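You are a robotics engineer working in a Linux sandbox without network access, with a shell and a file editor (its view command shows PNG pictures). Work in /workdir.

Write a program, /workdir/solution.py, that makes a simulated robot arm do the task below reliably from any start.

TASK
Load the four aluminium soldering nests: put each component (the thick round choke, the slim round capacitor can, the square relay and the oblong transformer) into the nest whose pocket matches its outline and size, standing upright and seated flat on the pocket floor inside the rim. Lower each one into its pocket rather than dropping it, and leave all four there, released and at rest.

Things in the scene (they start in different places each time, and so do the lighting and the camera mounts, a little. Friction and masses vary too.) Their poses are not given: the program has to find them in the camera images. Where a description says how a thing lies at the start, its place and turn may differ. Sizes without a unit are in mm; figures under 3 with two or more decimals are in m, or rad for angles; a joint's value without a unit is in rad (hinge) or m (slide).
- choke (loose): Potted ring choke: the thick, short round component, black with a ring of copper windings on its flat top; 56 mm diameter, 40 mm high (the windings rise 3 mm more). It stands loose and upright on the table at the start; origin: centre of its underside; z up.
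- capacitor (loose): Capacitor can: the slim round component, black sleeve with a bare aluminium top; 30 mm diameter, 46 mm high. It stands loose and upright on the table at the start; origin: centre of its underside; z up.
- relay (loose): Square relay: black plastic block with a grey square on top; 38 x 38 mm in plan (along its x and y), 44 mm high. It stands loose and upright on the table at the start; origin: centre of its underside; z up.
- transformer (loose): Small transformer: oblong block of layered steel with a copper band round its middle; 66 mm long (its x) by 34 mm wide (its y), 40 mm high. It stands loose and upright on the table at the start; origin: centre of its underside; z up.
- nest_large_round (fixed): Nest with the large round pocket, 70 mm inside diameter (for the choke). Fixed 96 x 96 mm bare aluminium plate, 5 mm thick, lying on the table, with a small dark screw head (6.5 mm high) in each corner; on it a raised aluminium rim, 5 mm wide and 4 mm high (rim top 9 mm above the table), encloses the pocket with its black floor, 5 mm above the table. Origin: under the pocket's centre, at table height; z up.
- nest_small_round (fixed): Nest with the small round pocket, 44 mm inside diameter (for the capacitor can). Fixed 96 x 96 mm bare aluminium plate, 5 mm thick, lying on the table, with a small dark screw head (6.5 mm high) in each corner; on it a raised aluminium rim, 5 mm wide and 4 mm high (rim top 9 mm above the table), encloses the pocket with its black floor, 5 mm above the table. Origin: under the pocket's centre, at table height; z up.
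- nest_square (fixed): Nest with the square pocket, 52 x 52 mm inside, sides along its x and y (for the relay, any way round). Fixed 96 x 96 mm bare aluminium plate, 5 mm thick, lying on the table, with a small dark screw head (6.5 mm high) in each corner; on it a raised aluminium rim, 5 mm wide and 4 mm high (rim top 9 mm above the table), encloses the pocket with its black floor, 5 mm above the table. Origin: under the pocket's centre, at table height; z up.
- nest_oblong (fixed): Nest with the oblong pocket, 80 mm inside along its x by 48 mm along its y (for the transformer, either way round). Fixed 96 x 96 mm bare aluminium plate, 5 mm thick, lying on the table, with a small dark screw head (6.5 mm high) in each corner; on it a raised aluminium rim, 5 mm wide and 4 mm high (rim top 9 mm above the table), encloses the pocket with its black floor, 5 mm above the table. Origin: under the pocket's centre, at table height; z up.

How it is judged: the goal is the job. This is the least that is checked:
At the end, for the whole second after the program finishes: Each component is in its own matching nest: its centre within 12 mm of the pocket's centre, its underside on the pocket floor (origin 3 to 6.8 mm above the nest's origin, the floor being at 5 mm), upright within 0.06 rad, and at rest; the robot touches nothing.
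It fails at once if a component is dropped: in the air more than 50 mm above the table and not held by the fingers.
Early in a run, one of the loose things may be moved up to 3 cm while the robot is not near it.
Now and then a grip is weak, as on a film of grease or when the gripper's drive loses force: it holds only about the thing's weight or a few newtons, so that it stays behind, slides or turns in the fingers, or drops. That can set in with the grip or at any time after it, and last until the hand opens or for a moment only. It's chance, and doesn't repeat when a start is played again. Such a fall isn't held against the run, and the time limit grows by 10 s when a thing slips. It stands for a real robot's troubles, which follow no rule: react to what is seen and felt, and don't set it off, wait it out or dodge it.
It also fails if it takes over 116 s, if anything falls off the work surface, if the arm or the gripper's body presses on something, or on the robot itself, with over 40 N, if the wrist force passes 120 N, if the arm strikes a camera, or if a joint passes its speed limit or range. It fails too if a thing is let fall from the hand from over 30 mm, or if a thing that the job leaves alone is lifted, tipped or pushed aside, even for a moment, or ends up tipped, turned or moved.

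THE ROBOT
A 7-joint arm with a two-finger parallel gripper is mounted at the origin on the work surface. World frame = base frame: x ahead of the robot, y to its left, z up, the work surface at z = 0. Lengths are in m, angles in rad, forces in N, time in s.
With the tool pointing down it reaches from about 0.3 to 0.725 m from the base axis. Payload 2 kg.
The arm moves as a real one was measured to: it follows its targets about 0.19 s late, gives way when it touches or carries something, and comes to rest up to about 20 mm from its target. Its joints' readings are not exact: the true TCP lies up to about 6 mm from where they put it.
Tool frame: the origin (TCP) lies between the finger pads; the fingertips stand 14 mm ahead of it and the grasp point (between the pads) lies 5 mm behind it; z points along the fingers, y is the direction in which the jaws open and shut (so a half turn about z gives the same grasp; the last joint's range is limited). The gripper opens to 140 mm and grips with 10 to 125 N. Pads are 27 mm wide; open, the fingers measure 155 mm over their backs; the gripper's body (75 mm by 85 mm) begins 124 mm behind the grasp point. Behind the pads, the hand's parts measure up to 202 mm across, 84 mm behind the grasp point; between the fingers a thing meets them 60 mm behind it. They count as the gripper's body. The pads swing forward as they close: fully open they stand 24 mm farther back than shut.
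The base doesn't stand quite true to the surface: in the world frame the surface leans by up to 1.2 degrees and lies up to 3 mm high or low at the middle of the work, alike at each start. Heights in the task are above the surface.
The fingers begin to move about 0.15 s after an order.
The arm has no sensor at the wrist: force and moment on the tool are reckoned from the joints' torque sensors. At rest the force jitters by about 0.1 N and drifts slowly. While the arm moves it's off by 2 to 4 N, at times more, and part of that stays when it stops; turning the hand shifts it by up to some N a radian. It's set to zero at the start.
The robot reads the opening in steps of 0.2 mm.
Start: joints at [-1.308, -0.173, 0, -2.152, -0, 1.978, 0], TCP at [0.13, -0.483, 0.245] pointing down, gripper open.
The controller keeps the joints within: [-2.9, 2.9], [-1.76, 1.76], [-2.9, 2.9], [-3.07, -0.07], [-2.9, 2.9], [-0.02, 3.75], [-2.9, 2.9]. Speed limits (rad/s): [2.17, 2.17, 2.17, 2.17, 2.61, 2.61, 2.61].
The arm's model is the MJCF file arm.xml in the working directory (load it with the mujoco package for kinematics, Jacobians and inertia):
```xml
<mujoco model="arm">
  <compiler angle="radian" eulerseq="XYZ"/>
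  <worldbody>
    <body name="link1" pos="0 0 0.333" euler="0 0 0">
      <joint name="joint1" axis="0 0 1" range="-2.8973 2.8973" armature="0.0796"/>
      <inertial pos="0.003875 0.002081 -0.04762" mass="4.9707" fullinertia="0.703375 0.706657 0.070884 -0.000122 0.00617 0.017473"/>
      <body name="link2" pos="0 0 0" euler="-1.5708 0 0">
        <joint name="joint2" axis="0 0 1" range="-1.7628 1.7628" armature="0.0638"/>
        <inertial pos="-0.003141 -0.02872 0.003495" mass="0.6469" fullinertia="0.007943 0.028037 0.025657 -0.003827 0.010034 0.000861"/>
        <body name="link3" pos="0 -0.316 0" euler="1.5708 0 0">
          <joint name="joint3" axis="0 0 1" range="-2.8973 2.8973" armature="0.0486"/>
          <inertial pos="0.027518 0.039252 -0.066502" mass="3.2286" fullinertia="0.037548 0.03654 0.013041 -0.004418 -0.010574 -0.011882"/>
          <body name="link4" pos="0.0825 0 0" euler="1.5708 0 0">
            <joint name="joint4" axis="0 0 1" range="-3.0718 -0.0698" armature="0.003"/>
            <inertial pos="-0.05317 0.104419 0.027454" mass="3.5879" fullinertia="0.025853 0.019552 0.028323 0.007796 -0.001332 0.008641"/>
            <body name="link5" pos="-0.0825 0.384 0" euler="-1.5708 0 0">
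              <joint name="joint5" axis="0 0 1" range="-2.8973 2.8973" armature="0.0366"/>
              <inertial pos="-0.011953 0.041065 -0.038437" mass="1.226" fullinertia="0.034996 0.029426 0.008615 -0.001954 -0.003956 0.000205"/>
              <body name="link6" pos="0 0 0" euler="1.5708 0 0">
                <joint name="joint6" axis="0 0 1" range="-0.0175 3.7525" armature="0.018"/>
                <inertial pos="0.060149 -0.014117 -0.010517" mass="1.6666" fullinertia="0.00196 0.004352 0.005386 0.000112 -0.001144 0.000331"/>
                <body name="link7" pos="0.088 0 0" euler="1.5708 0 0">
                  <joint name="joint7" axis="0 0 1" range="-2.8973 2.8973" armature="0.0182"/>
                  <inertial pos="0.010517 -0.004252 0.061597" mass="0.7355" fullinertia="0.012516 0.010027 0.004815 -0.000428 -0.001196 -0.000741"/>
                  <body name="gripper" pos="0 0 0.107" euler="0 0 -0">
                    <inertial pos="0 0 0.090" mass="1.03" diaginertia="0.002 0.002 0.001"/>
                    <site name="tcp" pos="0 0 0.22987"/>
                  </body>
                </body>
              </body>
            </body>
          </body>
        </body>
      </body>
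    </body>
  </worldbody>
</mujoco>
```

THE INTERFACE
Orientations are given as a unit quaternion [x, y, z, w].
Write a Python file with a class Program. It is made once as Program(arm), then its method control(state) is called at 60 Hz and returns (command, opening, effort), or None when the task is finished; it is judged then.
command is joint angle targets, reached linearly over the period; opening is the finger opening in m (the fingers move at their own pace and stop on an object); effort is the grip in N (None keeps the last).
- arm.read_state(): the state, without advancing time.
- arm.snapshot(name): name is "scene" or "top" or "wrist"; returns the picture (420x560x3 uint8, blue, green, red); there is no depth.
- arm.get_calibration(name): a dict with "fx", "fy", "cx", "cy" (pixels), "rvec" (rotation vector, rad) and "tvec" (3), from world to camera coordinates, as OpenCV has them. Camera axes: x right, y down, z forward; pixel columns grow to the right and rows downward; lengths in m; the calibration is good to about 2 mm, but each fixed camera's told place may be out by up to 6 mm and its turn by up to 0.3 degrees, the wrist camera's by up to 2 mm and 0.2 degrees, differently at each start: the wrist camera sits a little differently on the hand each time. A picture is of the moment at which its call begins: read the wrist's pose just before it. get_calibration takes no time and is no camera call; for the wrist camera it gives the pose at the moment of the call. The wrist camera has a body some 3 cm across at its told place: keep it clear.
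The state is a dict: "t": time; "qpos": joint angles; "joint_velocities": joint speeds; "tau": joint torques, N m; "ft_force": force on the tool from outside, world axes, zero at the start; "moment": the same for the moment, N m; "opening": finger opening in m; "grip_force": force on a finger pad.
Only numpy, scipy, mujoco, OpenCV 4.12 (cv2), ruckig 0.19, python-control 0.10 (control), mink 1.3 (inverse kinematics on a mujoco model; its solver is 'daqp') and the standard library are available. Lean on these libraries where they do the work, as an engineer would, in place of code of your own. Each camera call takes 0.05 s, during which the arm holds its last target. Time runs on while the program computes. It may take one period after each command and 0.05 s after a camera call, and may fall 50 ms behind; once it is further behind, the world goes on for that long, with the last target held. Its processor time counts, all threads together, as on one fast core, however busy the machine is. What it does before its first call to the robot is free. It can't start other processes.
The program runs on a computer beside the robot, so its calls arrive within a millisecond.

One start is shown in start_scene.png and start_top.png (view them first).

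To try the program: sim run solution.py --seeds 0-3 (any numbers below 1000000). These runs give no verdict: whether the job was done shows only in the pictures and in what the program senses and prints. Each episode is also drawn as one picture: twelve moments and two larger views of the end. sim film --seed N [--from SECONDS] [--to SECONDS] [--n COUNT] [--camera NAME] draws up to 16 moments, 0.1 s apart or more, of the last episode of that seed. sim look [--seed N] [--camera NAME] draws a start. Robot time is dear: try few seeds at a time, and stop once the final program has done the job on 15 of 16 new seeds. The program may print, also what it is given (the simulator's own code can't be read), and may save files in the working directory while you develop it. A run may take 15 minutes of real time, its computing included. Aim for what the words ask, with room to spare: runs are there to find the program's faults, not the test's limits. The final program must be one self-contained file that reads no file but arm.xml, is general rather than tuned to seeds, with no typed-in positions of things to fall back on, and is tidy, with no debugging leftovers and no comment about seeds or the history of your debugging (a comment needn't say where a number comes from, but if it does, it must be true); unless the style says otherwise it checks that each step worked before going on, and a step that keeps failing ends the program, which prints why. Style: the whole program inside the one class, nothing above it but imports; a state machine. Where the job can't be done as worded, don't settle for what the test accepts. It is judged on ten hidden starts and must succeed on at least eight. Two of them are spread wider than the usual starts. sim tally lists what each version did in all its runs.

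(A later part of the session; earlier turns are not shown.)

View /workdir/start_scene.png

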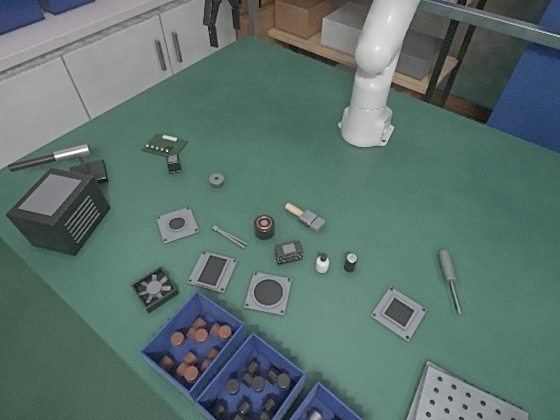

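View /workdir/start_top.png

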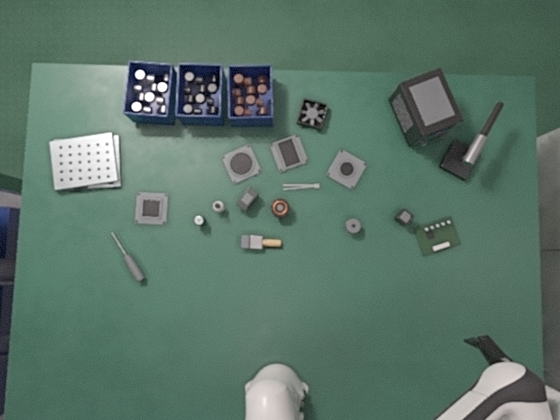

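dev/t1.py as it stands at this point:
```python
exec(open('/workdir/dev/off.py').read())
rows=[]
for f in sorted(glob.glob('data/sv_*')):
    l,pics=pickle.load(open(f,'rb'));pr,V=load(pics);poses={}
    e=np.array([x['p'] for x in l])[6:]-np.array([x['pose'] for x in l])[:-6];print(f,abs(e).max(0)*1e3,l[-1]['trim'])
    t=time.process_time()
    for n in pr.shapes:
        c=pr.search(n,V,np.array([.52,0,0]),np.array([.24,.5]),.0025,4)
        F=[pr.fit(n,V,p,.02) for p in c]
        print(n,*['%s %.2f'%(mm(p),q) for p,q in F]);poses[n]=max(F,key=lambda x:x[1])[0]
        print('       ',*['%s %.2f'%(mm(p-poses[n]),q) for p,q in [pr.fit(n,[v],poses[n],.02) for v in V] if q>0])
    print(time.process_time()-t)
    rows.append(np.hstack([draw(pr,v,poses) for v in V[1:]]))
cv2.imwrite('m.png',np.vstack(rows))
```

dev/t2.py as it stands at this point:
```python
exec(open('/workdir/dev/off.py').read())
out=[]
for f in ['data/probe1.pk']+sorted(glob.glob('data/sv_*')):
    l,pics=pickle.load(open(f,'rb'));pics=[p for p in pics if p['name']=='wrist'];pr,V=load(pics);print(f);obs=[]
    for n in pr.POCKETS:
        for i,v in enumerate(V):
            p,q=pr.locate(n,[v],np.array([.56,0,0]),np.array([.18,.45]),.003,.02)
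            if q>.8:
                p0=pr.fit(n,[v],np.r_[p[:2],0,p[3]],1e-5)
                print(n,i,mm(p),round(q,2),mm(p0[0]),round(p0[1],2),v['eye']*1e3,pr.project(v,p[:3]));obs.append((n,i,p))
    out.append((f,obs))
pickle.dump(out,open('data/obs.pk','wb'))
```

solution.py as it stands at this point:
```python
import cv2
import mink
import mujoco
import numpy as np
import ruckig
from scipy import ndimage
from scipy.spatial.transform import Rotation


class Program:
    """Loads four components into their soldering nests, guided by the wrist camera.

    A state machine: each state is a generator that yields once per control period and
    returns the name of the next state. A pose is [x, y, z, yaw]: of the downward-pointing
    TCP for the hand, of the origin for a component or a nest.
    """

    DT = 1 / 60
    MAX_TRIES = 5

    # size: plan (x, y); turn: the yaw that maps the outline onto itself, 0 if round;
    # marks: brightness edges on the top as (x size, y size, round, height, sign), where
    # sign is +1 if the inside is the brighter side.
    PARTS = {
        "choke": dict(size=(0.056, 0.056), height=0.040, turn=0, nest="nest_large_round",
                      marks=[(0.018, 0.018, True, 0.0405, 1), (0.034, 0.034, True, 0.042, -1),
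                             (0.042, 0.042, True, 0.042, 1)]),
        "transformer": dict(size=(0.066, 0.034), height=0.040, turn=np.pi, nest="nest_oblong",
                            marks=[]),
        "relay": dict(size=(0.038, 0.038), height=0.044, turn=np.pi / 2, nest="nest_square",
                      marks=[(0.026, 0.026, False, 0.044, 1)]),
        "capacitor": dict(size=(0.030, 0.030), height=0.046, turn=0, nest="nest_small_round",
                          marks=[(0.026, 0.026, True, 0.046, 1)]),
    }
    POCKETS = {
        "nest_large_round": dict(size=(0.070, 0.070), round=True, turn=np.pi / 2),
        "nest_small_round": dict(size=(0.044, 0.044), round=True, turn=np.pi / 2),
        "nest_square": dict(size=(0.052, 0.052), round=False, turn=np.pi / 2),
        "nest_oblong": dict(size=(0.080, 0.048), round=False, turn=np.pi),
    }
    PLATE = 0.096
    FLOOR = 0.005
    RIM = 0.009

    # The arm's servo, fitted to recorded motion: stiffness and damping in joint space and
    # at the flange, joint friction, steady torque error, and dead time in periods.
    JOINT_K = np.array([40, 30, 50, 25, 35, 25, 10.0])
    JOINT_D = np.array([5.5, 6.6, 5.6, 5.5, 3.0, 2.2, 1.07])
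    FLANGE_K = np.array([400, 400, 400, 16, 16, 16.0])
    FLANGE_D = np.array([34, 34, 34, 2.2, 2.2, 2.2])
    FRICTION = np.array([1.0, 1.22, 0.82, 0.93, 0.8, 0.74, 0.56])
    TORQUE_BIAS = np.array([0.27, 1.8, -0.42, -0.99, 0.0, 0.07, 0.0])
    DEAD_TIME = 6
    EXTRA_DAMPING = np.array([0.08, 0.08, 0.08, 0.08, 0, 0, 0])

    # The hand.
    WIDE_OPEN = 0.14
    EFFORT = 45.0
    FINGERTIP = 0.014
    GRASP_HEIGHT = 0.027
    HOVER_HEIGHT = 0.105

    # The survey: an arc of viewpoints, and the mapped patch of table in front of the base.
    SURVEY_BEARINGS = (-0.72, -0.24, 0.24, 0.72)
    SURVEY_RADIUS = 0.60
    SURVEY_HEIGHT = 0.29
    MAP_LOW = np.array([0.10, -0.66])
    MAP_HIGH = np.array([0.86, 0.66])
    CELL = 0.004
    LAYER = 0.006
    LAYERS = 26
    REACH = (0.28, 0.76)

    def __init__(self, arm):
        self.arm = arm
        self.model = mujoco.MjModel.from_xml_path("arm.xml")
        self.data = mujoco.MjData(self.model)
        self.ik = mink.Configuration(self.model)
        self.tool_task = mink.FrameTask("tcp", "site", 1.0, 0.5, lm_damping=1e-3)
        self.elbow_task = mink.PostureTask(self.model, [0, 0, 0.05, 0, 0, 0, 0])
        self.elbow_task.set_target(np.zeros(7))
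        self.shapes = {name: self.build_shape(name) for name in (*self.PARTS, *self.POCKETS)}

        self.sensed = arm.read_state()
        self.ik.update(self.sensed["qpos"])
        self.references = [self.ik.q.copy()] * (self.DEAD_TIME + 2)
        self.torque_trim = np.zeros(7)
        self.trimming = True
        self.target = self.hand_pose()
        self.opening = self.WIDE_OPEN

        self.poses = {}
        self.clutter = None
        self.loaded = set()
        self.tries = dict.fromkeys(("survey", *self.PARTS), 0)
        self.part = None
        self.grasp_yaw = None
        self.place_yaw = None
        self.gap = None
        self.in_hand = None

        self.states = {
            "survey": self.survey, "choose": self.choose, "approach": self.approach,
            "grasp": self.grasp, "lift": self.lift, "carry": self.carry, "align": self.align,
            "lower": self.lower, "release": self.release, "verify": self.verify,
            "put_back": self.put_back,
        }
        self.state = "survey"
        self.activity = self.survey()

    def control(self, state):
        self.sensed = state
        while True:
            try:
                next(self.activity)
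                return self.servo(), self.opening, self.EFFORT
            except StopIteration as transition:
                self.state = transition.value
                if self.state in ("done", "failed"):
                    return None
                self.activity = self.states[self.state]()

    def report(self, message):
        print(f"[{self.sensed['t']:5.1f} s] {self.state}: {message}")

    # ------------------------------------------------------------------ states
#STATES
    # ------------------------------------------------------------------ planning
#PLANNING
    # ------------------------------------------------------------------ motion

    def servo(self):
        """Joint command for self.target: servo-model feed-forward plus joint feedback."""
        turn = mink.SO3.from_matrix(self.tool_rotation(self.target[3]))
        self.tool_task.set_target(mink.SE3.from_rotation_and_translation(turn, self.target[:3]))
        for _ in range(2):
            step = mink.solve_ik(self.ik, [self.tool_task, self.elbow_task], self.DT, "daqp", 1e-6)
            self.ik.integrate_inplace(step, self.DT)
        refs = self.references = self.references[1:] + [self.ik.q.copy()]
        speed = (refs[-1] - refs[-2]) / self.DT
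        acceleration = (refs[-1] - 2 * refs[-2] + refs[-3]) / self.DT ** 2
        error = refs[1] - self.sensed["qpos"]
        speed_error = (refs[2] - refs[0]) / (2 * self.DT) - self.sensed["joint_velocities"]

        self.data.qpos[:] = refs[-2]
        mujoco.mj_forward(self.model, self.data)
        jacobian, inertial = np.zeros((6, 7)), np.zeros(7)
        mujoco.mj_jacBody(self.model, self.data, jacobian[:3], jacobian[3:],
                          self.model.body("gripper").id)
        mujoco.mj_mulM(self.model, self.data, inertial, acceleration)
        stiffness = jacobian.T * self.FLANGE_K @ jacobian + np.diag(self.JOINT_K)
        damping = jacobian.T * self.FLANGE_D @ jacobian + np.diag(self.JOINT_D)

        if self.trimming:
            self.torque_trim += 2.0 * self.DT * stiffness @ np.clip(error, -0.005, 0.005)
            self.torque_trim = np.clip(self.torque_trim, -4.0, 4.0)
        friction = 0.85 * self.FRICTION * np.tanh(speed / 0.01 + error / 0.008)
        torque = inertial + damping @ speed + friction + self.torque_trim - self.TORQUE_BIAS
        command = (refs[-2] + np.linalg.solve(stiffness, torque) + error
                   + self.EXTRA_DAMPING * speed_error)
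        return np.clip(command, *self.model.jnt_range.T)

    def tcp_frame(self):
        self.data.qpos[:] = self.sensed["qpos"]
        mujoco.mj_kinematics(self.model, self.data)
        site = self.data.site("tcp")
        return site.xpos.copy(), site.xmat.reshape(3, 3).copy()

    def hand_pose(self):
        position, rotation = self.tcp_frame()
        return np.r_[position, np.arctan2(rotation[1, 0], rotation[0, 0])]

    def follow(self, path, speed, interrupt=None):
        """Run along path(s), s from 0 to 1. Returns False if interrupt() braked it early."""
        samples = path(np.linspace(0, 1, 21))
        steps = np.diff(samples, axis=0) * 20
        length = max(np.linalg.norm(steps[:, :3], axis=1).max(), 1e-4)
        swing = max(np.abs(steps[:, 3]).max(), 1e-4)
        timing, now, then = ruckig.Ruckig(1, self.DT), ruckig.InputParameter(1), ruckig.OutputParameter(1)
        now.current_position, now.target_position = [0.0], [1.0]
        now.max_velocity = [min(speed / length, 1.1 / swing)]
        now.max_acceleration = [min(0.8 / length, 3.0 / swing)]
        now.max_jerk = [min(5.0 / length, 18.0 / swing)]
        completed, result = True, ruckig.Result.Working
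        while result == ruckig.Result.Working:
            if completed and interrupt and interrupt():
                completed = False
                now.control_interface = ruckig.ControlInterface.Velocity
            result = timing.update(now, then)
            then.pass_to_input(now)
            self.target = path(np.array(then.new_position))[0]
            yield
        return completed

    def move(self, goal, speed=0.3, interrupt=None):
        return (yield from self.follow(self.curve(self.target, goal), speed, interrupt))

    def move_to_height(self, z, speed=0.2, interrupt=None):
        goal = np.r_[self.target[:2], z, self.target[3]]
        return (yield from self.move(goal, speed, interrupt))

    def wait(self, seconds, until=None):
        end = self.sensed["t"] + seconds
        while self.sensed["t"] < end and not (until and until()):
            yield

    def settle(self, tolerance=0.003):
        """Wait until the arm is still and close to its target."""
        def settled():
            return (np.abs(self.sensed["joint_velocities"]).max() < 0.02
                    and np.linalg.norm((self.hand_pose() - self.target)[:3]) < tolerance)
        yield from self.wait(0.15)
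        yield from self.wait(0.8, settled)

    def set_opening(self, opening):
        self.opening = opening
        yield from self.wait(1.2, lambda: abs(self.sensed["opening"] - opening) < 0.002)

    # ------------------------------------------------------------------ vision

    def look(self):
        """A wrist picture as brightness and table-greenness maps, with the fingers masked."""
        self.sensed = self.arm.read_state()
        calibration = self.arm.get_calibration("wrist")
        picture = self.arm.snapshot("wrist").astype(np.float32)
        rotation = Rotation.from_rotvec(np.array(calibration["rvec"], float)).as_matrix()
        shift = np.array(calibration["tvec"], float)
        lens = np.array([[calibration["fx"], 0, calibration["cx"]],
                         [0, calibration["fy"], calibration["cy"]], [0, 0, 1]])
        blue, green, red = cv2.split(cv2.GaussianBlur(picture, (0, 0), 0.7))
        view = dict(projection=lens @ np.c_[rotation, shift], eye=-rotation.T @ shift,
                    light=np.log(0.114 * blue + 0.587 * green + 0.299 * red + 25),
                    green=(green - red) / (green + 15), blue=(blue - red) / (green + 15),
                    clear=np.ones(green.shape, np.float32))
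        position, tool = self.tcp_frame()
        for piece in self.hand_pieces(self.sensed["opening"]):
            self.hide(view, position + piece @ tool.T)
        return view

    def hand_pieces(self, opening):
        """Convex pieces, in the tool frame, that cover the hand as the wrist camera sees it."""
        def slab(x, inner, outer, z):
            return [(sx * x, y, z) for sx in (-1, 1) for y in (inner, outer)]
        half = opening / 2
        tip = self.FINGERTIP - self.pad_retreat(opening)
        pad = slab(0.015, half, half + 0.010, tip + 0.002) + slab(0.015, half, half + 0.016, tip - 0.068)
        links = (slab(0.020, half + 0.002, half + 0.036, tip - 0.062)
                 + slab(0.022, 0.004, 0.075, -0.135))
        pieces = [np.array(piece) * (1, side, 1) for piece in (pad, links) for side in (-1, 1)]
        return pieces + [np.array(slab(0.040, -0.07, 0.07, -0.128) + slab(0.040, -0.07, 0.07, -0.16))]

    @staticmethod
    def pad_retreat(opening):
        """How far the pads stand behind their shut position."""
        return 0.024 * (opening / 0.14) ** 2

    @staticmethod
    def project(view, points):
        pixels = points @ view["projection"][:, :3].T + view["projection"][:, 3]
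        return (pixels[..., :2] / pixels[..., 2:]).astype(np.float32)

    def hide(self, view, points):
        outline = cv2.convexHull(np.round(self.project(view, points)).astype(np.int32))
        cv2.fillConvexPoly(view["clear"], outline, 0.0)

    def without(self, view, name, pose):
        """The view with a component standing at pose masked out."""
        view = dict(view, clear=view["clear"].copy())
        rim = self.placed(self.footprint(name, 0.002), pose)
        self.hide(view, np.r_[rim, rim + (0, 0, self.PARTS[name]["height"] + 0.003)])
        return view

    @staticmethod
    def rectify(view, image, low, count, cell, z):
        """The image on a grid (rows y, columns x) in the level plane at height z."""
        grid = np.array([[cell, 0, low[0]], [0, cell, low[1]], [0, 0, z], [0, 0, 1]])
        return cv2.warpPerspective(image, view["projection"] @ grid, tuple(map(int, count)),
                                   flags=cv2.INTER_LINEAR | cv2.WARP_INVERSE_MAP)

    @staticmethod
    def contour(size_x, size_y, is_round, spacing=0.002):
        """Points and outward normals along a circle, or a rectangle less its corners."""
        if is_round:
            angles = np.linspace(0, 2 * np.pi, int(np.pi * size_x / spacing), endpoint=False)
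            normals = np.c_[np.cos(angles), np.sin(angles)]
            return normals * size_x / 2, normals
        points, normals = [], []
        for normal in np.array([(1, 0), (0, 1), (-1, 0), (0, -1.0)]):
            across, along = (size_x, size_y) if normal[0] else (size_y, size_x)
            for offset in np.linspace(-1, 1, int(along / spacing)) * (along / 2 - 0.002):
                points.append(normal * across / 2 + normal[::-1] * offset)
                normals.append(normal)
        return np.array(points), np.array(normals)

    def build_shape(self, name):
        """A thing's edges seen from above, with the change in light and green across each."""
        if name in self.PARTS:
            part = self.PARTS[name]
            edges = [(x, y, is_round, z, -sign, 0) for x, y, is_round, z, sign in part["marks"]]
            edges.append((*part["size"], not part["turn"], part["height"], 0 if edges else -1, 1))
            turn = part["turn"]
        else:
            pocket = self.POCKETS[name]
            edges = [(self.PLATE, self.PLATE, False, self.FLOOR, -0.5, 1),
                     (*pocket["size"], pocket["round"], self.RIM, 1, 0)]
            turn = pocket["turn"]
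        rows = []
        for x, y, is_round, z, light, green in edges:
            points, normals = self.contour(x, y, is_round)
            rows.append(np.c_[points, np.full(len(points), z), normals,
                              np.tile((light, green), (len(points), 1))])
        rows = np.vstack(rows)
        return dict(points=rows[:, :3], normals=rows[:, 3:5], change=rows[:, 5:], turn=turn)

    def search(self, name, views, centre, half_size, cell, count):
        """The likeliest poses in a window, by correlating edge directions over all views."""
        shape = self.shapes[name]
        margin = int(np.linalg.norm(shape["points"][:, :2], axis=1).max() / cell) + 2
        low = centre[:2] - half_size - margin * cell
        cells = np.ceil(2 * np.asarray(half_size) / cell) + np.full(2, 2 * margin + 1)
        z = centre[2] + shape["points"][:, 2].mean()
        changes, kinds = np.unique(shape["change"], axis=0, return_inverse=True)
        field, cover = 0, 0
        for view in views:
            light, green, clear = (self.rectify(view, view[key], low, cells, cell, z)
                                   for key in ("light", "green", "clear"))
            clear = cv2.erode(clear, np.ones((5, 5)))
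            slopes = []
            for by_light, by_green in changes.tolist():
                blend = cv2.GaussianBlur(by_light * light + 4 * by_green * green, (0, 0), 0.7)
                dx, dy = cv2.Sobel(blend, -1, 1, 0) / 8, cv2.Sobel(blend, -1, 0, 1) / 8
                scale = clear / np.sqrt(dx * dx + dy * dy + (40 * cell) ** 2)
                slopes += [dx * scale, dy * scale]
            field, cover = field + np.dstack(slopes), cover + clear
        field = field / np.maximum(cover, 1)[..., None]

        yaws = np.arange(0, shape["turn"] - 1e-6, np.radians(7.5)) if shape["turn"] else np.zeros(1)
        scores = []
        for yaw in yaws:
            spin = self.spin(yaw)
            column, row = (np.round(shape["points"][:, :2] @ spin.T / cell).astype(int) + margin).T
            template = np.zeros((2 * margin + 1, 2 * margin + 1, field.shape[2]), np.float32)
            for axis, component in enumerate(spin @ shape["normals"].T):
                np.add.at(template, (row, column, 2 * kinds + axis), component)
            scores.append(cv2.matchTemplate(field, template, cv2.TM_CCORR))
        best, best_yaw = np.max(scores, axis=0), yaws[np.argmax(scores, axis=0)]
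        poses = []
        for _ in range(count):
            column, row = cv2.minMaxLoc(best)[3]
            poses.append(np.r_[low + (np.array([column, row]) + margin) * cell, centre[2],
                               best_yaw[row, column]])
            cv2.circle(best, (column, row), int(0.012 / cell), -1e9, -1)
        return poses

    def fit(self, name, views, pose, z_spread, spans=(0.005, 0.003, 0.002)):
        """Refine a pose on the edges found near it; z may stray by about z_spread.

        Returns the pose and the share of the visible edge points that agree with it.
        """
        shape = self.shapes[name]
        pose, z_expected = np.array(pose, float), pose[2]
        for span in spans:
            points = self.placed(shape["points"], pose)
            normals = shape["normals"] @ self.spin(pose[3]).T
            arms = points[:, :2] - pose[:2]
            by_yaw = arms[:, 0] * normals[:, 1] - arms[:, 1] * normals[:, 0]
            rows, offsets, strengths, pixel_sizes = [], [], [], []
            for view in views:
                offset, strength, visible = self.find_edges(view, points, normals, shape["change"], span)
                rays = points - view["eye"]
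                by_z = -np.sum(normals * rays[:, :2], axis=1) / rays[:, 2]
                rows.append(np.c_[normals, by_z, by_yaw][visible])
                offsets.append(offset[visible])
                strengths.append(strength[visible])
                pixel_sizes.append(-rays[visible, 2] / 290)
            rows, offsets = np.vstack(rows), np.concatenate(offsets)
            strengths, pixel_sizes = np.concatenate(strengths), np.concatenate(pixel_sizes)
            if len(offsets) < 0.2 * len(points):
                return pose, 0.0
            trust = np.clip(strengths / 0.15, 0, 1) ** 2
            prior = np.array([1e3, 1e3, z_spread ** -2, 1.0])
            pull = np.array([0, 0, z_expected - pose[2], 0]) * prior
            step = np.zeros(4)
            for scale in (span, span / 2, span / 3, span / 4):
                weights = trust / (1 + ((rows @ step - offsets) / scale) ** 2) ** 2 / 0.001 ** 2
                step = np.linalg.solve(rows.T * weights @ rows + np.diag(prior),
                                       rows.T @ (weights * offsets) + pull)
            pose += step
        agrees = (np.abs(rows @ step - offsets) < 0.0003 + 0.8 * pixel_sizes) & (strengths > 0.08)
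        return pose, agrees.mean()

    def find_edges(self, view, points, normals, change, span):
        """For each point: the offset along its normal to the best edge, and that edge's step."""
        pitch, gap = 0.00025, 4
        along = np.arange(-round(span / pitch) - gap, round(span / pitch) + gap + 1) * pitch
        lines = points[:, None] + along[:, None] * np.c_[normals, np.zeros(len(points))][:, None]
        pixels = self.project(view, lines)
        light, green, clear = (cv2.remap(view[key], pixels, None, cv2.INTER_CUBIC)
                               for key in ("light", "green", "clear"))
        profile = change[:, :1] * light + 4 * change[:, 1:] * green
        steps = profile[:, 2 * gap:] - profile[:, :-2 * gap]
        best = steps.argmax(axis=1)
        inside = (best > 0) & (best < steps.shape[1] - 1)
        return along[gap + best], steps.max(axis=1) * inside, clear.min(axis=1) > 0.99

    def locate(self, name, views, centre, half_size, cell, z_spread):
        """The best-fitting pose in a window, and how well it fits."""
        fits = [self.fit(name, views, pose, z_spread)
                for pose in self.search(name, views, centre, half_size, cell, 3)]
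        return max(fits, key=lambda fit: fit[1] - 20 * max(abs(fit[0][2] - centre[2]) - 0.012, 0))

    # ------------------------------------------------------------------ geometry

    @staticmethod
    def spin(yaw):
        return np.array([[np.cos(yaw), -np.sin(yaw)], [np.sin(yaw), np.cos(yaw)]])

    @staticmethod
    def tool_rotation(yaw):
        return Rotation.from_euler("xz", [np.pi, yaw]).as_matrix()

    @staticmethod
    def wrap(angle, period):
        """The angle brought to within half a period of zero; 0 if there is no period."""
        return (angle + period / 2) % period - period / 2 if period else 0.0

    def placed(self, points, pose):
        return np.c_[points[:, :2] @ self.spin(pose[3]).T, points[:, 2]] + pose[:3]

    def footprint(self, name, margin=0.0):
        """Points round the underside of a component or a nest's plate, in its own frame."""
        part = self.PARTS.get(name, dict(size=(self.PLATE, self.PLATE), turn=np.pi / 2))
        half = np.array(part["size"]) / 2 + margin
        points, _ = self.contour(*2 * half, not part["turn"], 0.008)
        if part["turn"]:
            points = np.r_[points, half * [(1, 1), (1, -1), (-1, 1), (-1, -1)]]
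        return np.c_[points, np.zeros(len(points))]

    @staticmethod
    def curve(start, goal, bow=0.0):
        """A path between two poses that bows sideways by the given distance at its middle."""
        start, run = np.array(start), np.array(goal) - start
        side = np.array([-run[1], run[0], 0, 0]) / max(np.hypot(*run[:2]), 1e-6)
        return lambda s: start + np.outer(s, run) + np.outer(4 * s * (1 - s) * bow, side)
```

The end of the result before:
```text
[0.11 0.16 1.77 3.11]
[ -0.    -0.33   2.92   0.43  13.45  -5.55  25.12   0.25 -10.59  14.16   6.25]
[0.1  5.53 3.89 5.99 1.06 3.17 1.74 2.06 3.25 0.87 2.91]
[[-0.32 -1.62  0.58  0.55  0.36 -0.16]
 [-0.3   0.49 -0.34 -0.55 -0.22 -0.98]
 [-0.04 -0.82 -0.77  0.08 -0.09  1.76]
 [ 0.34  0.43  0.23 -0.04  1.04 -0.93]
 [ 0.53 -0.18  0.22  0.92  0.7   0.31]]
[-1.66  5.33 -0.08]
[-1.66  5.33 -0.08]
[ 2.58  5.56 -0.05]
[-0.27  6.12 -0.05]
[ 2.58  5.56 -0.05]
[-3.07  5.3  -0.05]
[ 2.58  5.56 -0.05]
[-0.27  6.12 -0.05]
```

```bash
cd /workdir; cat > dev/edit1.py <<'E'
s=open('solution.py').read()
def rep(a,b,n=1):
    global s
    assert s.count(a)==n,(a,s.count(a)); s=s.replace(a,b)
rep('''    # The hand.
''','''    # Calibration of this cell from wrist pictures: what to add to the joint readings, and
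    # the work surface's plane (height at the base axis, slope along x, slope along y).
    JOINT_OFFSET = np.array([0.0, -0.0003, 0.0029, 0.0004, 0.0135, -0.0056, 0.0251])
    SURFACE = np.array([0.0061, -0.0106, 0.0142])

    # The hand.
''')
rep('self.ik.update(self.sensed["qpos"])','self.ik.update(self.sensed["qpos"] + self.JOINT_OFFSET)')
rep('error = refs[1] - self.sensed["qpos"]','error = refs[1] - self.sensed["qpos"] - self.JOINT_OFFSET')
rep('np.clip(command, *','np.clip(command - self.JOINT_OFFSET, *')
rep('''    def tcp_frame(self):
        self.data.qpos[:] = self.sensed["qpos"]
''','''    def tcp_frame(self, calibrated=True):
        self.data.qpos[:] = self.sensed["qpos"] + calibrated * self.JOINT_OFFSET
''')
rep('''        rotation = Rotation.from_rotvec(np.array(calibration["rvec"], float)).as_matrix()
        shift = np.array(calibration["tvec"], float)
''','''
        # The told camera pose rests on the raw joint readings: carry it over to the true hand.
        told = Rotation.from_rotvec(np.array(calibration["rvec"], float)).as_matrix()
        told_eye = -told.T @ np.array(calibration["tvec"], float)
        raw_position, raw_tool = self.tcp_frame(calibrated=False)
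        position, tool = self.tcp_frame()
        correction = tool @ raw_tool.T
        rotation, eye = told @ correction.T, position + correction @ (told_eye - raw_position)
''')
rep('np.c_[rotation, shift], eye=-rotation.T @ shift,','np.c_[rotation, -rotation @ eye], eye=eye,')
rep('''        position, tool = self.tcp_frame()
        for piece''','''        for piece''')
rep('''        links = (slab(0.020, half + 0.002, half + 0.036, tip - 0.062)
                 + slab(0.022, 0.004, 0.075, -0.135))''','''        links = (slab(0.016, half + 0.002, half + 0.034, tip - 0.060)
                 + slab(0.020, 0.004, 0.070, -0.135))''')
rep('slab(0.040, -0.07, 0.07, -0.128) + slab(0.040, -0.07, 0.07, -0.16)','slab(0.032, -0.05, 0.05, -0.135) + slab(0.032, -0.05, 0.05, -0.16)')
rep('''    def rectify(view, image, low, count, cell, z):
        """The image on a grid (rows y, columns x) in the level plane at height z."""
        grid = np.array([[cell, 0, low[0]], [0, cell, low[1]], [0, 0, z], [0, 0, 1]])
''','''    def rectify(self, view, image, low, count, cell, height):
        """The image on a grid (rows y, columns x) at a height above the work surface."""
        grid = np.array([[cell, 0, low[0]], [0, cell, low[1]],
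                         [*cell * self.SURFACE[1:], self.surface(low) + height], [0, 0, 1]])
''')
rep('''    @staticmethod
    def rectify''','''    def rectify''')
rep('z = centre[2] + shape["points"][:, 2].mean()','lift = centre[2] - self.surface(centre)\n        z = lift + shape["points"][:, 2].mean()')
rep('''            field, cover = field + np.dstack(slopes), cover + clear
        field = field / np.maximum(cover, 1)[..., None]
''','''            field, cover = field + np.array(slopes), cover + clear
        field = field / np.maximum(cover, 1)
''')
rep('np.zeros((2 * margin + 1, 2 * margin + 1, field.shape[2]), np.float32)','np.zeros((len(field), 2 * margin + 1, 2 * margin + 1), np.float32)')
rep('(row, column, 2 * kinds + axis)','(2 * kinds + axis, row, column)')
rep('''            scores.append(cv2.matchTemplate(field, template, cv2.TM_CCORR))''','''            scores.append(sum(cv2.matchTemplate(plane, kernel, cv2.TM_CCORR)
                              for plane, kernel in zip(field, template)))''')
rep('''            poses.append(np.r_[low + (np.array([column, row]) + margin) * cell, centre[2],
                               best_yaw[row, column]])
''','''            place = low + (np.array([column, row]) + margin) * cell
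            poses.append(np.r_[place, self.surface(place) + lift, best_yaw[row, column]])
''')
rep('''    @staticmethod
    def spin(''','''    def surface(self, place):
        return self.SURFACE[0] + np.asarray(place)[..., :2] @ self.SURFACE[1:]

    @staticmethod
    def spin(''')
open('solution.py','w').write(s)
E
python dev/edit1.py; sed -i 's/np.array(\[.52,0,0\]),np.array(\[.24,.5\]),.0025/np.array([.52,0,0]),np.array([.22,.48]),.003/' dev/t1.py;  python -m cProfile -s tottime dev/t1.py | head -90
```

View /workdir/m.png

```text
data/sv_1799223402544652847.pk [1.5 1.4 1.  5. ] [ 0.5 -0.3  0.4  0.3  0.  -0.1 -0.2]
choke [562.1  35.2   0.6  -0. ] 0.61 [406.3 209.8   2.8   0. ] 0.24 [554.9 -62.2  -0.5  -0. ] 0.16 [548.7 -71.2  -2.9  -0. ] 0.18
        [  5.5  10.1 -12.1  -0. ] 0.71 [  1.8   4.1 -11.7   0. ] 0.66 [  1.   -2.5 -11.9  -0. ] 0.64 [  4.4  -9.9 -15.6  -0. ] 0.63
transformer [556.  -69.   -4.   46.2] 0.54 [491.1 169.9  -7.8 114.2] 0.38 [487.  183.5   6.5 110.7] 0.30 [560.5  40.6  -0.4  89.9] 0.25
        [  3.6   6.6 -12.    1. ] 0.96 [  4.1   1.5 -50.8   0.1] 0.58 [  0.  -13.3 -32.    1.1] 0.69
relay [411.1 202.1   4.3  67.6] 0.73 [ 368.3 -311.    -1.6   -3.2] 0.25 [555.4 -67.   -3.   47.2] 0.36 [560.2  30.5  -0.4  24.9] 0.44
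        [-0.4 -0.2 -0.5  0.1] 0.62 [ -3.6   3.6 -22.4  -2.9] 0.80 [0.2 0.4 1.5 1. ] 0.79
capacitor [ 368.3 -311.3   -3.7    0. ] 0.90 [411.2 202.5   5.5   0. ] 0.33 [556.6 -67.3  -6.9   0. ] 0.32 [514.  119.5  -0.8  -0. ] 0.35
        [ -0.5   0.8 -12.9   0. ] 0.94 [ -5.3  -6.8 -16.4   0. ] 0.98
nest_large_round [ 467.5 -360.9   -2.8    0.6] 0.89 [ 613.2 -219.    -4.4   19.9] 0.64 [634.8 201.4   1.4  66.9] 0.65 [561.4 343.5   3.9  24.3] 0.57
        [-0.7 -0.6  5.4 -0. ] 0.98 [0.3 2.5 3.8 0.2] 0.90
nest_small_round [ 613.2 -218.9   -4.4   19.8] 0.72 [561.6 343.7   3.8  24.3] 0.94 [ 467.6 -360.8   -2.9    0.6] 0.67 [634.8 201.5   1.3  67. ] 0.65
        [ 1.5  2.4 -2.4 -0.1] 0.89 [ 0.  -0.7  2.6 -0.1] 0.90 [-1.7 -0.3  3.4 -0.1] 1.00
nest_square [635.  201.6   2.3  67.2] 0.91 [ 467.6 -360.8   -2.9    0.6] 0.67 [ 613.2 -218.9   -4.5   19.9] 0.61 [561.3 343.4   4.   24.2] 0.62
        [-0.8 -3.   4.4 -0.4] 0.84 [-0.9 -0.8  3.1 -0.1] 1.00 [-1.9  0.7  1.4 -0.1] 0.99
nest_oblong [ 613.2 -219.4   -3.6   19.9] 0.87 [ 467.5 -360.9   -2.9    0.6] 0.58 [634.5 201.5   2.   67. ] 0.64 [561.4 343.5   3.9 114.3] 0.55
        [-0.6 -0.9  2.6 -0.2] 1.00 [-0.   0.6 -1.  -0. ] 0.91 [-1.1  2.1  0.1  0.3] 0.85
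0.7455915270000002
data/sv_1799223402779064488.pk [1.5 1.4 1.  4.9] [ 0.5 -0.3  0.4  0.3  0.  -0.1 -0.1]
choke [ 507.6 -188.6   -2.9   -0. ] 0.48 [ 499.9 -176.2   -7.5   -0. ] 0.34 [628.5 149.5  -0.5  -0. ] 0.16 [349.5 282.9   0.9  -0. ] 0.21
        [  2.8   4.3 -12.    0. ] 0.63 [  0.3  -2.  -11.2  -0. ] 0.64 [-1.9 -3.1 -9.9  0. ] 0.17
transformer [416.3  85.5  -1.1 111.3] 0.65 [630.6 138.7   4.5 103.4] 0.38 [624.6 150.   12.7 103. ] 0.34 [620.6 167.7  12.7 102.2] 0.29
        [ -3.9   4.8 -14.3   0.7] 0.67 [ -2.5  -2.1 -15.9   0.2] 0.92 [  3.6 -15.7 -26.1  -0.6] 0.74
relay [357.5 284.6   2.4  40.7] 0.73 [ 432.7 -169.5   -0.9    5.4] 0.25 [418.9  82.5  -1.   18.7] 0.38 [460.  300.4  -4.9  10. ] 0.29
        [ -4.6   4.3 -14.8   1. ] 0.80 [ -0.8  -2.8 -20.3  -0.5] 0.82
capacitor [ 432.8 -169.1   -2.5    0. ] 0.93 [359.  284.6   7.7   0. ] 0.39 [418.3  84.8   2.4   0. ] 0.32 [636.5  98.6  -1.9  -0. ] 0.36
        [  0.9   7.3 -18.2   0. ] 0.98 [ -2.5  -1.8 -17.1   0. ] 1.00 [ -1.1  -7.6 -12.    0. ] 1.00
nest_large_round [568.8   9.9  -0.6  25.5] 0.92 [ 618.  -249.4   -4.3   74.7] 0.67 [689.  -87.8  -2.6   4.8] 0.63 [488.4 206.3   3.6  -0.2] 0.61
        [-3.3 -4.   5.9 -0.4] 0.97 [-1.2 -1.4  4.9 -0.1] 1.00 [ 0.3 -0.1  0.5  0. ] 1.00 [0.8 0.6 0.5 0.2] 0.97
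nest_small_round [488.4 206.3   3.2  -0.2] 0.98 [ 618.  -249.5   -4.5   74.8] 0.71 [689.1 -87.8  -2.7   4.9] 0.71 [568.9   9.9  -0.4  25.6] 0.67
        [-0.7 -3.2  4.1 -0.2] 0.99 [ 0.1 -0.7  1.9 -0.1] 1.00 [0.4 0.6 1.5 0.1] 1.00
nest_square [ 618.1 -249.6   -4.7   74.8] 0.93 [488.4 206.3   3.6  -0.2] 0.64 [689.1 -87.8  -2.7   4.8] 0.61 [568.9   9.9  -0.4  25.6] 0.65
        [-2.5 -0.5  3.8 -0.5] 0.97 [-0.7  0.3  2.5 -0.2] 0.97 [ 0.3  1.1  1.4 -0.3] 0.99
nest_oblong [689.1 -87.8  -2.7   4.8] 0.92 [ 618.  -249.4   -4.3   74.7] 0.72 [488.4 206.3   3.6  89.8] 0.58 [569.    9.9  -0.5 115.6] 0.59
        [-4.3 -2.7  5.2 -0.3] 0.89 [-0.5 -0.1  0.7  0. ] 1.00 [ 0.5 -0.  -0.2 -0. ] 0.99
0.6691487570000003
data/sv_1799223402834628373.pk [1.5 1.4 1.  5. ] [ 0.5 -0.3  0.4  0.3  0.  -0.1 -0.1]
choke [503.4 352.8   6.8  -0. ] 0.65 [ 484.9 -314.3   -5.2   -0. ] 0.20 [ 486.  -332.9   -9.1   -0. ] 0.19 [ 635.8 -245.1   -9.7    0. ] 0.21
        [  0.1   6.8 -12.5   0. ] 0.68 [  3.2  -0.2 -12.9   0. ] 0.62
transformer [ 484.  -325.6  -12.4  144.8] 0.59 [501.3 162.5  -8.4  82.6] 0.37 [504.8 362.7  -3.4  88.5] 0.28 [ 630.4 -238.2   -5.9  112.4] 0.22
        [  8.2   1.5 -33.   -0.1] 0.85 [ -0.9  -9.5 -17.9   0. ] 0.90
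relay [442.8 -36.9   3.   24.3] 0.73 [ 487.9 -325.   -11.5   53.7] 0.38 [ 494.8 -330.9   -6.7   53.7] 0.33 [ 474.1 -314.9  -11.7   53.9] 0.38
        [ 0.5 -2.2  3.5 -0.9] 0.77 [-1.2  1.5 -9.9  1.1] 0.80 [-1.2 -1.6 -5.4 -0.9] 0.78
capacitor [443.9 -38.9   5.1  -0. ] 0.37 [559.8  28.    0.6   0. ] 0.64 [ 486.9 -325.1   -7.     0. ] 0.32 [ 497.9 -333.9   -8.9   -0. ] 0.21
        [ 2.9 -4.7  0.3  0. ] 0.13 [  1.8   4.5 -12.5   0. ] 0.95 [  2.8  -5.  -24.    0. ] 1.00 [  6.7 -14.2 -19.8   0. ] 0.95
nest_large_round [ 487.3 -216.2   -0.6   77. ] 0.97 [648.9 -93.2  -0.6  62.3] 0.68 [643.2 144.1   2.5  -3.7] 0.65 [640.4 313.1   3.7  20.9] 0.64
        [-0.1 -1.1  2.9 -0.3] 1.00 [0.1 0.4 1.  0.1] 1.00 [-0.4  1.1  1.1  0.1] 0.92
nest_small_round [640.2 313.1   4.1  21. ] 0.98 [648.9 -93.2  -0.5  62.4] 0.73 [643.3 144.    2.2  -3.7] 0.75 [ 487.4 -216.    -0.4   77.1] 0.74
        [-0.2 -2.4  2.9 -0.2] 0.97 [-0.2 -0.3  0.5 -0.2] 0.98 [-2.   0.3  3.1  0.1] 0.99
nest_square [648.9 -93.2  -0.6  62.2] 0.94 [643.4 143.9   1.9  86.2] 0.64 [ 487.4 -216.    -0.4   77.1] 0.71 [640.4 313.1   3.6  20.9] 0.65
        [-1.3 -1.9  3.3 -0.2] 0.98 [-0.3 -0.1  0.8  0.1] 1.00 [-1.4  1.4  2.2  0.2] 0.94
nest_oblong [643.3 144.1   2.2  -3.7] 0.94 [648.8 -93.1  -0.5  62.4] 0.73 [ 487.4 -216.1   -0.5   77.1] 0.63 [640.4 313.1   3.7 110.9] 0.61
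        [ 0.4 -0.   0.6 -0. ] 0.95 [-0.   0.1 -0.7 -0.2] 1.00 [-0.8  0.2  0.8  0. ] 0.93
0.659187389
data/sv_1799223402847969262.pk [1.5 1.4 1.  5. ] [ 0.5 -0.3  0.4  0.3  0.  -0.1 -0.1]
choke [481.4 120.3   3.6  -0. ] 0.51 [351.  341.4   7.4  -0. ] 0.18 [500.5 122.4  -0.4  -0. ] 0.30 [340.  338.9   9.1  -0. ] 0.21
        [  5.5  12.9 -25.4   0. ] 0.22 [ -1.    0.3 -11.7   0. ] 0.64 [  2.5  -5.8 -12.2   0. ] 0.68
transformer [ 443.8 -166.2   -4.8   98.5] 0.49 [589.1  89.1 -13.6  70.5] 0.35 [352.3 474.3  -9.6  24.9] 0.63 [362.2 335.2  10.6  11.2] 0.44
        [ 0.6 -1.2  1.7 -0.4] 0.81 [-1.2  2.2 -8.   0.4] 0.45
relay [347.5 333.6   7.5  12. ] 0.61 [ 445.2 -166.3   -7.1    4.9] 0.42 [ 353.3 -337.7    1.3   -6.5] 0.24 [ 446.9 -179.4   -6.     6.4] 0.38
        [ -8.4  10.7 -25.3  -1.8] 0.77 [ 1.   0.3  8.8 -1.1] 0.63
capacitor [ 353.6 -337.6   -1.1   -0. ] 0.87 [348.3 333.2  10.4   0. ] 0.32 [ 444.7 -163.4   -5.1    0. ] 0.34 [ 445.9 -175.1   -5.8   -0. ] 0.24
        [ -2.    0.5 -22.2  -0. ] 1.00 [ -5.5  -8.1 -17.4  -0. ] 0.98
nest_large_round [662.9 -55.2  -0.6  27.1] 0.92 [ 560.6 -314.6   -2.9   24.8] 0.65 [562.4 375.5   5.3  11.8] 0.71 [678.3 180.2   2.7   4.8] 0.54
        [-0.6 -0.   0.3 -0.5] 0.81 [-0.9 -0.7  3.4  0. ] 1.00 [-0.5  1.1  3.5  0.2] 0.97
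nest_small_round [ 560.6 -314.6   -2.9   24.7] 0.76 [678.3 180.3   2.6   4.8] 0.86 [562.4 375.5   5.3  11.8] 0.69 [662.7 -55.3  -0.1  27.2] 0.66
        [-0.4 -0.5  0.8  0.1] 0.59 [-0.  -0.1 -0.1 -0.1] 1.00 [-1.4  1.2  3.1  0. ] 0.98
nest_square [561.9 375.3   7.6  11.8] 0.91 [ 560.6 -314.6   -2.8   24.7] 0.63 [678.3 180.2   2.7   4.8] 0.58 [662.7 -55.3  -0.1  27.2] 0.63
        [-0.3 -1.   1.8  0.4] 0.99 [ 0.2  0.1 -0.2 -0.1] 0.99
nest_oblong [ 560.5 -314.7   -3.2   24.7] 0.92 [562.4 375.5   5.5 101.8] 0.60 [662.7 -55.2  -0.1  27.2] 0.57 [678.3 180.2   2.7  94.8] 0.52
        [ 0.4  0.1 -1.5 -0.3] 0.97 [ 0.2 -0.2 -0.4  0.3] 0.98 [-4.5 25.5 34.   0.2] 0.93
0.6617893989999999
         1192578 function calls (1175163 primitive calls) in 3.745 seconds

   Ordered by: internal time

   ncalls  tottime  percall  cumtime  percall filename:lineno(function)
     1384    0.738    0.001    0.738    0.001 {matchTemplate}
     5532    0.347    0.000    0.347    0.000 {remap}
     1844    0.305    0.000    1.017    0.001 solution.py:404(find_edges)
      384    0.268    0.001    0.268    0.001 {warpPerspective}
     2020    0.262    0.000    0.271    0.000 solution.py:267(project)
      256    0.120    0.000    1.312    0.005 solution.py:367(fit)
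       32    0.118    0.004    1.393    0.044 solution.py:325(search)
        1    0.098    0.098    0.098    0.098 {imwrite}
     1876    0.098    0.000    0.098    0.000 {method 'argmax' of 'numpy.ndarray' objects}
     6378    0.082    0.000    0.082    0.000 {method 'reduce' of 'numpy.ufunc' objects}
     4724    0.071    0.000    0.095    0.000 _index_tricks_impl.py:344(__getitem__)
    85/82    0.068    0.001    0.071    0.001 {built-in method _imp.create_dynamic}
       16    0.061    0.004    0.061    0.004 {split}
```

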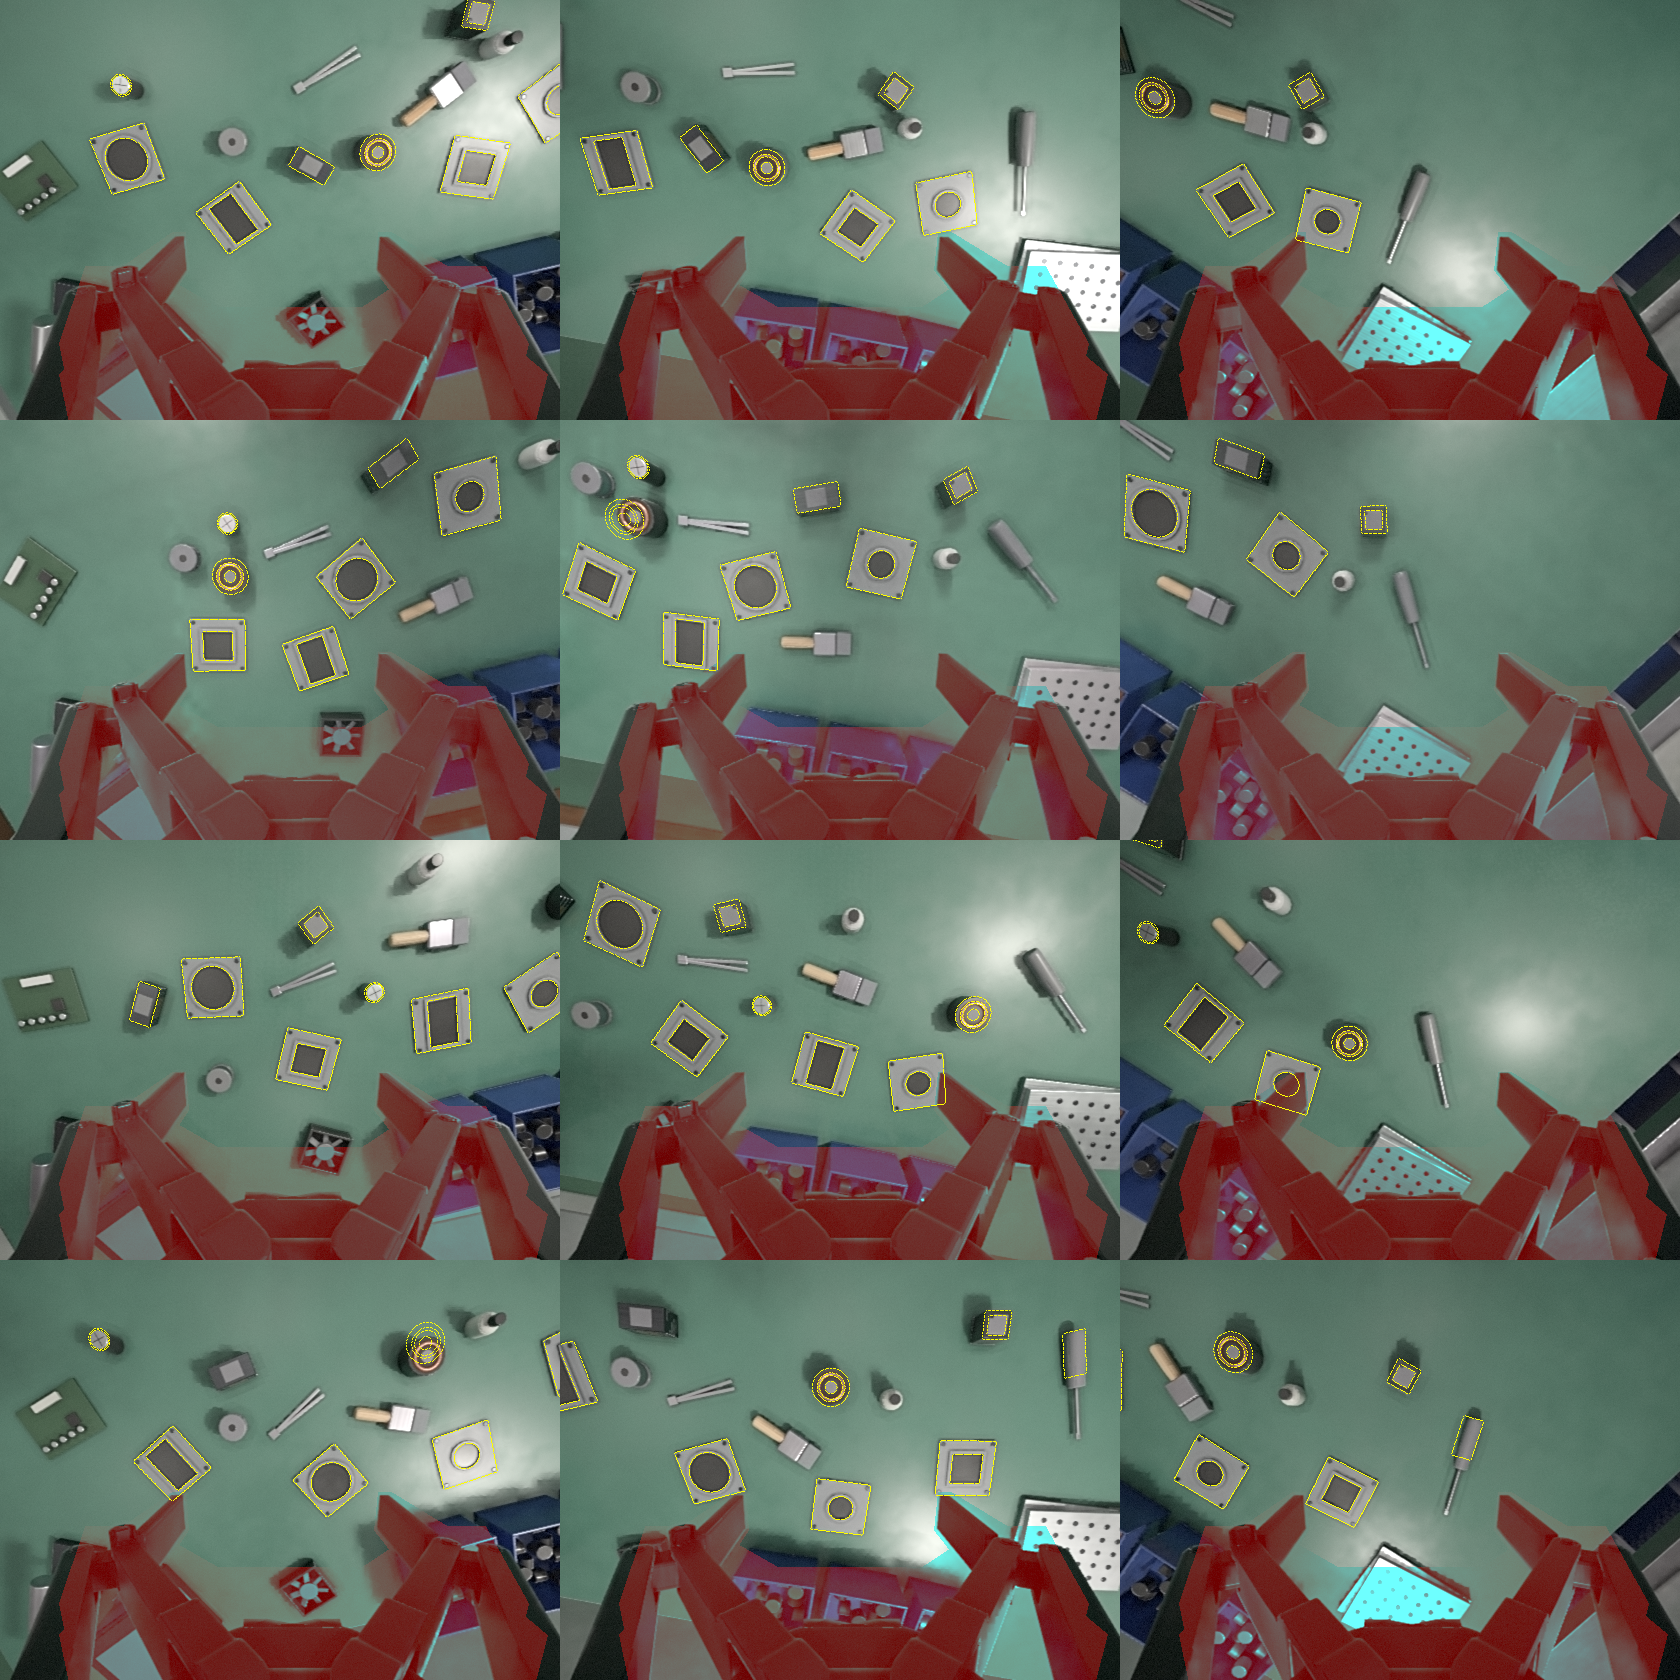

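```bash
cd /workdir; cat > dev/edit2.py <<'E'
s=open('solution.py').read()
def rep(a,b,n=1):
    global s
    assert s.count(a)==n,(a,s.count(a)); s=s.replace(a,b)
rep('marks=[]),','marks=[(0.030, 0.026, False, 0.040, 1)]),')
rep('part["height"], 0 if edges else -1, 1))','part["height"], -0.4, 1))')
rep('self.FLOOR, -0.5, 1)','self.FLOOR, -0.4, 1)')
rep('''        changes, kinds = np.unique(shape["change"], axis=0, return_inverse=True)
''','')
rep('''            for by_light, by_green in changes.tolist():
                blend = cv2.GaussianBlur(by_light * light + 4 * by_green * green, (0, 0), 0.7)
                dx, dy = cv2.Sobel(blend, -1, 1, 0) / 8, cv2.Sobel(blend, -1, 0, 1) / 8
''','''            for channel in (light, 4 * green):
                smooth = cv2.GaussianBlur(channel, (0, 0), 0.6)
                dx, dy = cv2.Sobel(smooth, -1, 1, 0) / 8, cv2.Sobel(smooth, -1, 0, 1) / 8
''')
rep('''            for axis, component in enumerate(spin @ shape["normals"].T):
                np.add.at(template, (2 * kinds + axis, row, column), component)
''','''            slopes = shape["change"].T[:, None] * (spin @ shape["normals"].T)
            np.add.at(template, (slice(None), row, column), slopes.reshape(4, -1))
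''')
rep('''        profile = change[:, :1] * light + 4 * change[:, 1:] * green
        steps = profile[:, 2 * gap:] - profile[:, :-2 * gap]
''','''        steps = sum(np.maximum(profile[:, 2 * gap:] - profile[:, :-2 * gap], 0)
                    for profile in (change[:, :1] * light, 4 * change[:, 1:] * green))
''')
open('solution.py','w').write(s)
E
python dev/edit2.py
cat > dev/t3.py <<'E'
exec(open('/workdir/dev/off.py').read())
from collections import defaultdict
D=defaultdict(list)
for f in ['data/probe1.pk']+sorted(glob.glob('data/sv_*')):
    l,pics=pickle.load(open(f,'rb'));pics=[p for p in pics if p['name']=='wrist'];pr,V=load(pics)
    for n in pr.PARTS:
        c=np.array([.52,0,0]);c[2]=pr.surface(c)
        P0=pr.search(n,V,c,np.array([.22,.48]),.003,1)[0]
        sh=pr.shapes[n];qs=[]
        for v in V:
            p,q=pr.fit(n,[v],P0,1e-4);qs.append(q)
            if q<.45:continue
            pts=pr.placed(sh['points'],p);N=sh['normals']@pr.spin(p[3]).T
            o,s,vis=pr.find_edges(v,pts,N,sh['change'],.003)
            if vis.mean()<.95:continue
            key=np.round((sh['points'][:,:2]*sh['normals']).sum(1)*2e3)
            for k in np.unique(key):
                j=(key==k)&(s>.08)
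                if j.sum()>3:D[n,k,v['eye'][2]>.4].append((np.mean(o[j])*2e3,np.median(s[key==k])))
        print(n,np.round(qs,2).tolist())
for k in sorted(D):print(k,len(D[k]),np.median(D[k],0).round(2).tolist(),np.std(D[k],0).round(2).tolist())
E
python dev/t3.py
```

```text
choke [0.0, 0.16, 0.71, 0.0, 0.0, 0.0, 0.0, 0.7, 0.78, 0.75, 0.72, 0.73, 0.73, 0.74, 0.76, 0.73]
transformer [0.0, 0.0, 0.76, 0.77, 0.63, 0.63, 0.62, 0.82, 0.0, 0.0, 0.0, 0.0, 0.0, 0.0, 0.0, 0.0]
relay [0.0, 0.82, 0.59, 0.77, 0.86, 0.84, 0.77, 0.77, 0.79, 0.83, 0.0, 0.76, 0.77, 0.8, 0.78, 0.77]
capacitor [0.0, 0.51, 0.56, 0.0, 0.0, 0.0, 0.0, 0.52, 0.46, 0.46, 0.6, 0.46, 0.47, 0.46, 0.56, 0.0]
choke [0.82, 0.74, 0.64, 0.73]
transformer [0.63, 0.63, 0.55, 0.0]
relay [0.0, 0.84, 0.7, 0.75]
capacitor [0.71, 0.59, 0.0, 0.0]
choke [0.7, 0.69, 0.18, 0.0]
transformer [0.0, 0.84, 0.81, 0.71]
relay [0.0, 0.0, 0.77, 0.72]
capacitor [0.82, 0.79, 0.79, 0.0]
choke [0.0, 0.0, 0.7, 0.66]
transformer [0.62, 0.62, 0.0, 0.0]
relay [0.8, 0.64, 0.74, 0.0]
capacitor [0.37, 0.4, 0.4, 0.0]
choke [0.0, 0.26, 0.67, 0.79]
transformer [0.7, 0.78, 0.59, 0.0]
relay [0.0, 0.0, 0.64, 0.63]
capacitor [0.66, 0.69, 0.0, 0.0]
('capacitor', np.float64(26.0), np.False_) 6 [-0.41, 0.55] [0.04, 0.03]
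('capacitor', np.float64(26.0), np.True_) 9 [-0.21, 0.41] [0.12, 0.04]
('capacitor', np.float64(30.0), np.False_) 6 [-3.66, 0.53] [0.15, 0.02]
('capacitor', np.float64(30.0), np.True_) 9 [-3.21, 0.45] [0.33, 0.02]
('choke', np.float64(18.0), np.False_) 8 [0.55, 0.36] [0.1, 0.05]
('choke', np.float64(18.0), np.True_) 10 [0.8, 0.31] [0.57, 0.08]
('choke', np.float64(34.0), np.False_) 8 [-0.36, 0.53] [0.1, 0.03]
('choke', np.float64(34.0), np.True_) 10 [-1.5, 0.37] [0.35, 0.02]
('choke', np.float64(42.0), np.False_) 8 [-1.51, 0.47] [0.07, 0.02]
('choke', np.float64(42.0), np.True_) 10 [-0.87, 0.33] [0.19, 0.02]
('choke', np.float64(56.0), np.False_) 8 [-1.38, 0.22] [0.44, 0.12]
('choke', np.float64(56.0), np.True_) 10 [-3.27, 0.0] [1.43, 0.06]
('relay', np.float64(26.0), np.False_) 8 [0.62, 0.34] [0.07, 0.02]
('relay', np.float64(26.0), np.True_) 11 [0.81, 0.26] [0.29, 0.04]
('relay', np.float64(38.0), np.False_) 8 [-1.46, 0.3] [0.41, 0.02]
('relay', np.float64(38.0), np.True_) 11 [-1.58, 0.23] [1.05, 0.03]
('transformer', np.float64(26.0), np.False_) 2 [4.96, 0.0] [0.21, 0.0]
('transformer', np.float64(26.0), np.True_) 12 [-0.67, 0.24] [1.4, 0.09]
('transformer', np.float64(30.0), np.False_) 2 [-0.17, 0.1] [0.05, 0.0]
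('transformer', np.float64(30.0), np.True_) 13 [0.56, 0.2] [0.65, 0.09]
('transformer', np.float64(34.0), np.False_) 2 [-0.96, 0.36] [0.02, 0.01]
('transformer', np.float64(34.0), np.True_) 13 [-1.36, 0.24] [0.58, 0.07]
('transformer', np.float64(66.0), np.False_) 2 [-2.12, 0.28] [0.0, 0.0]
('transformer', np.float64(66.0), np.True_) 13 [-1.44, 0.21] [0.64, 0.02]
```

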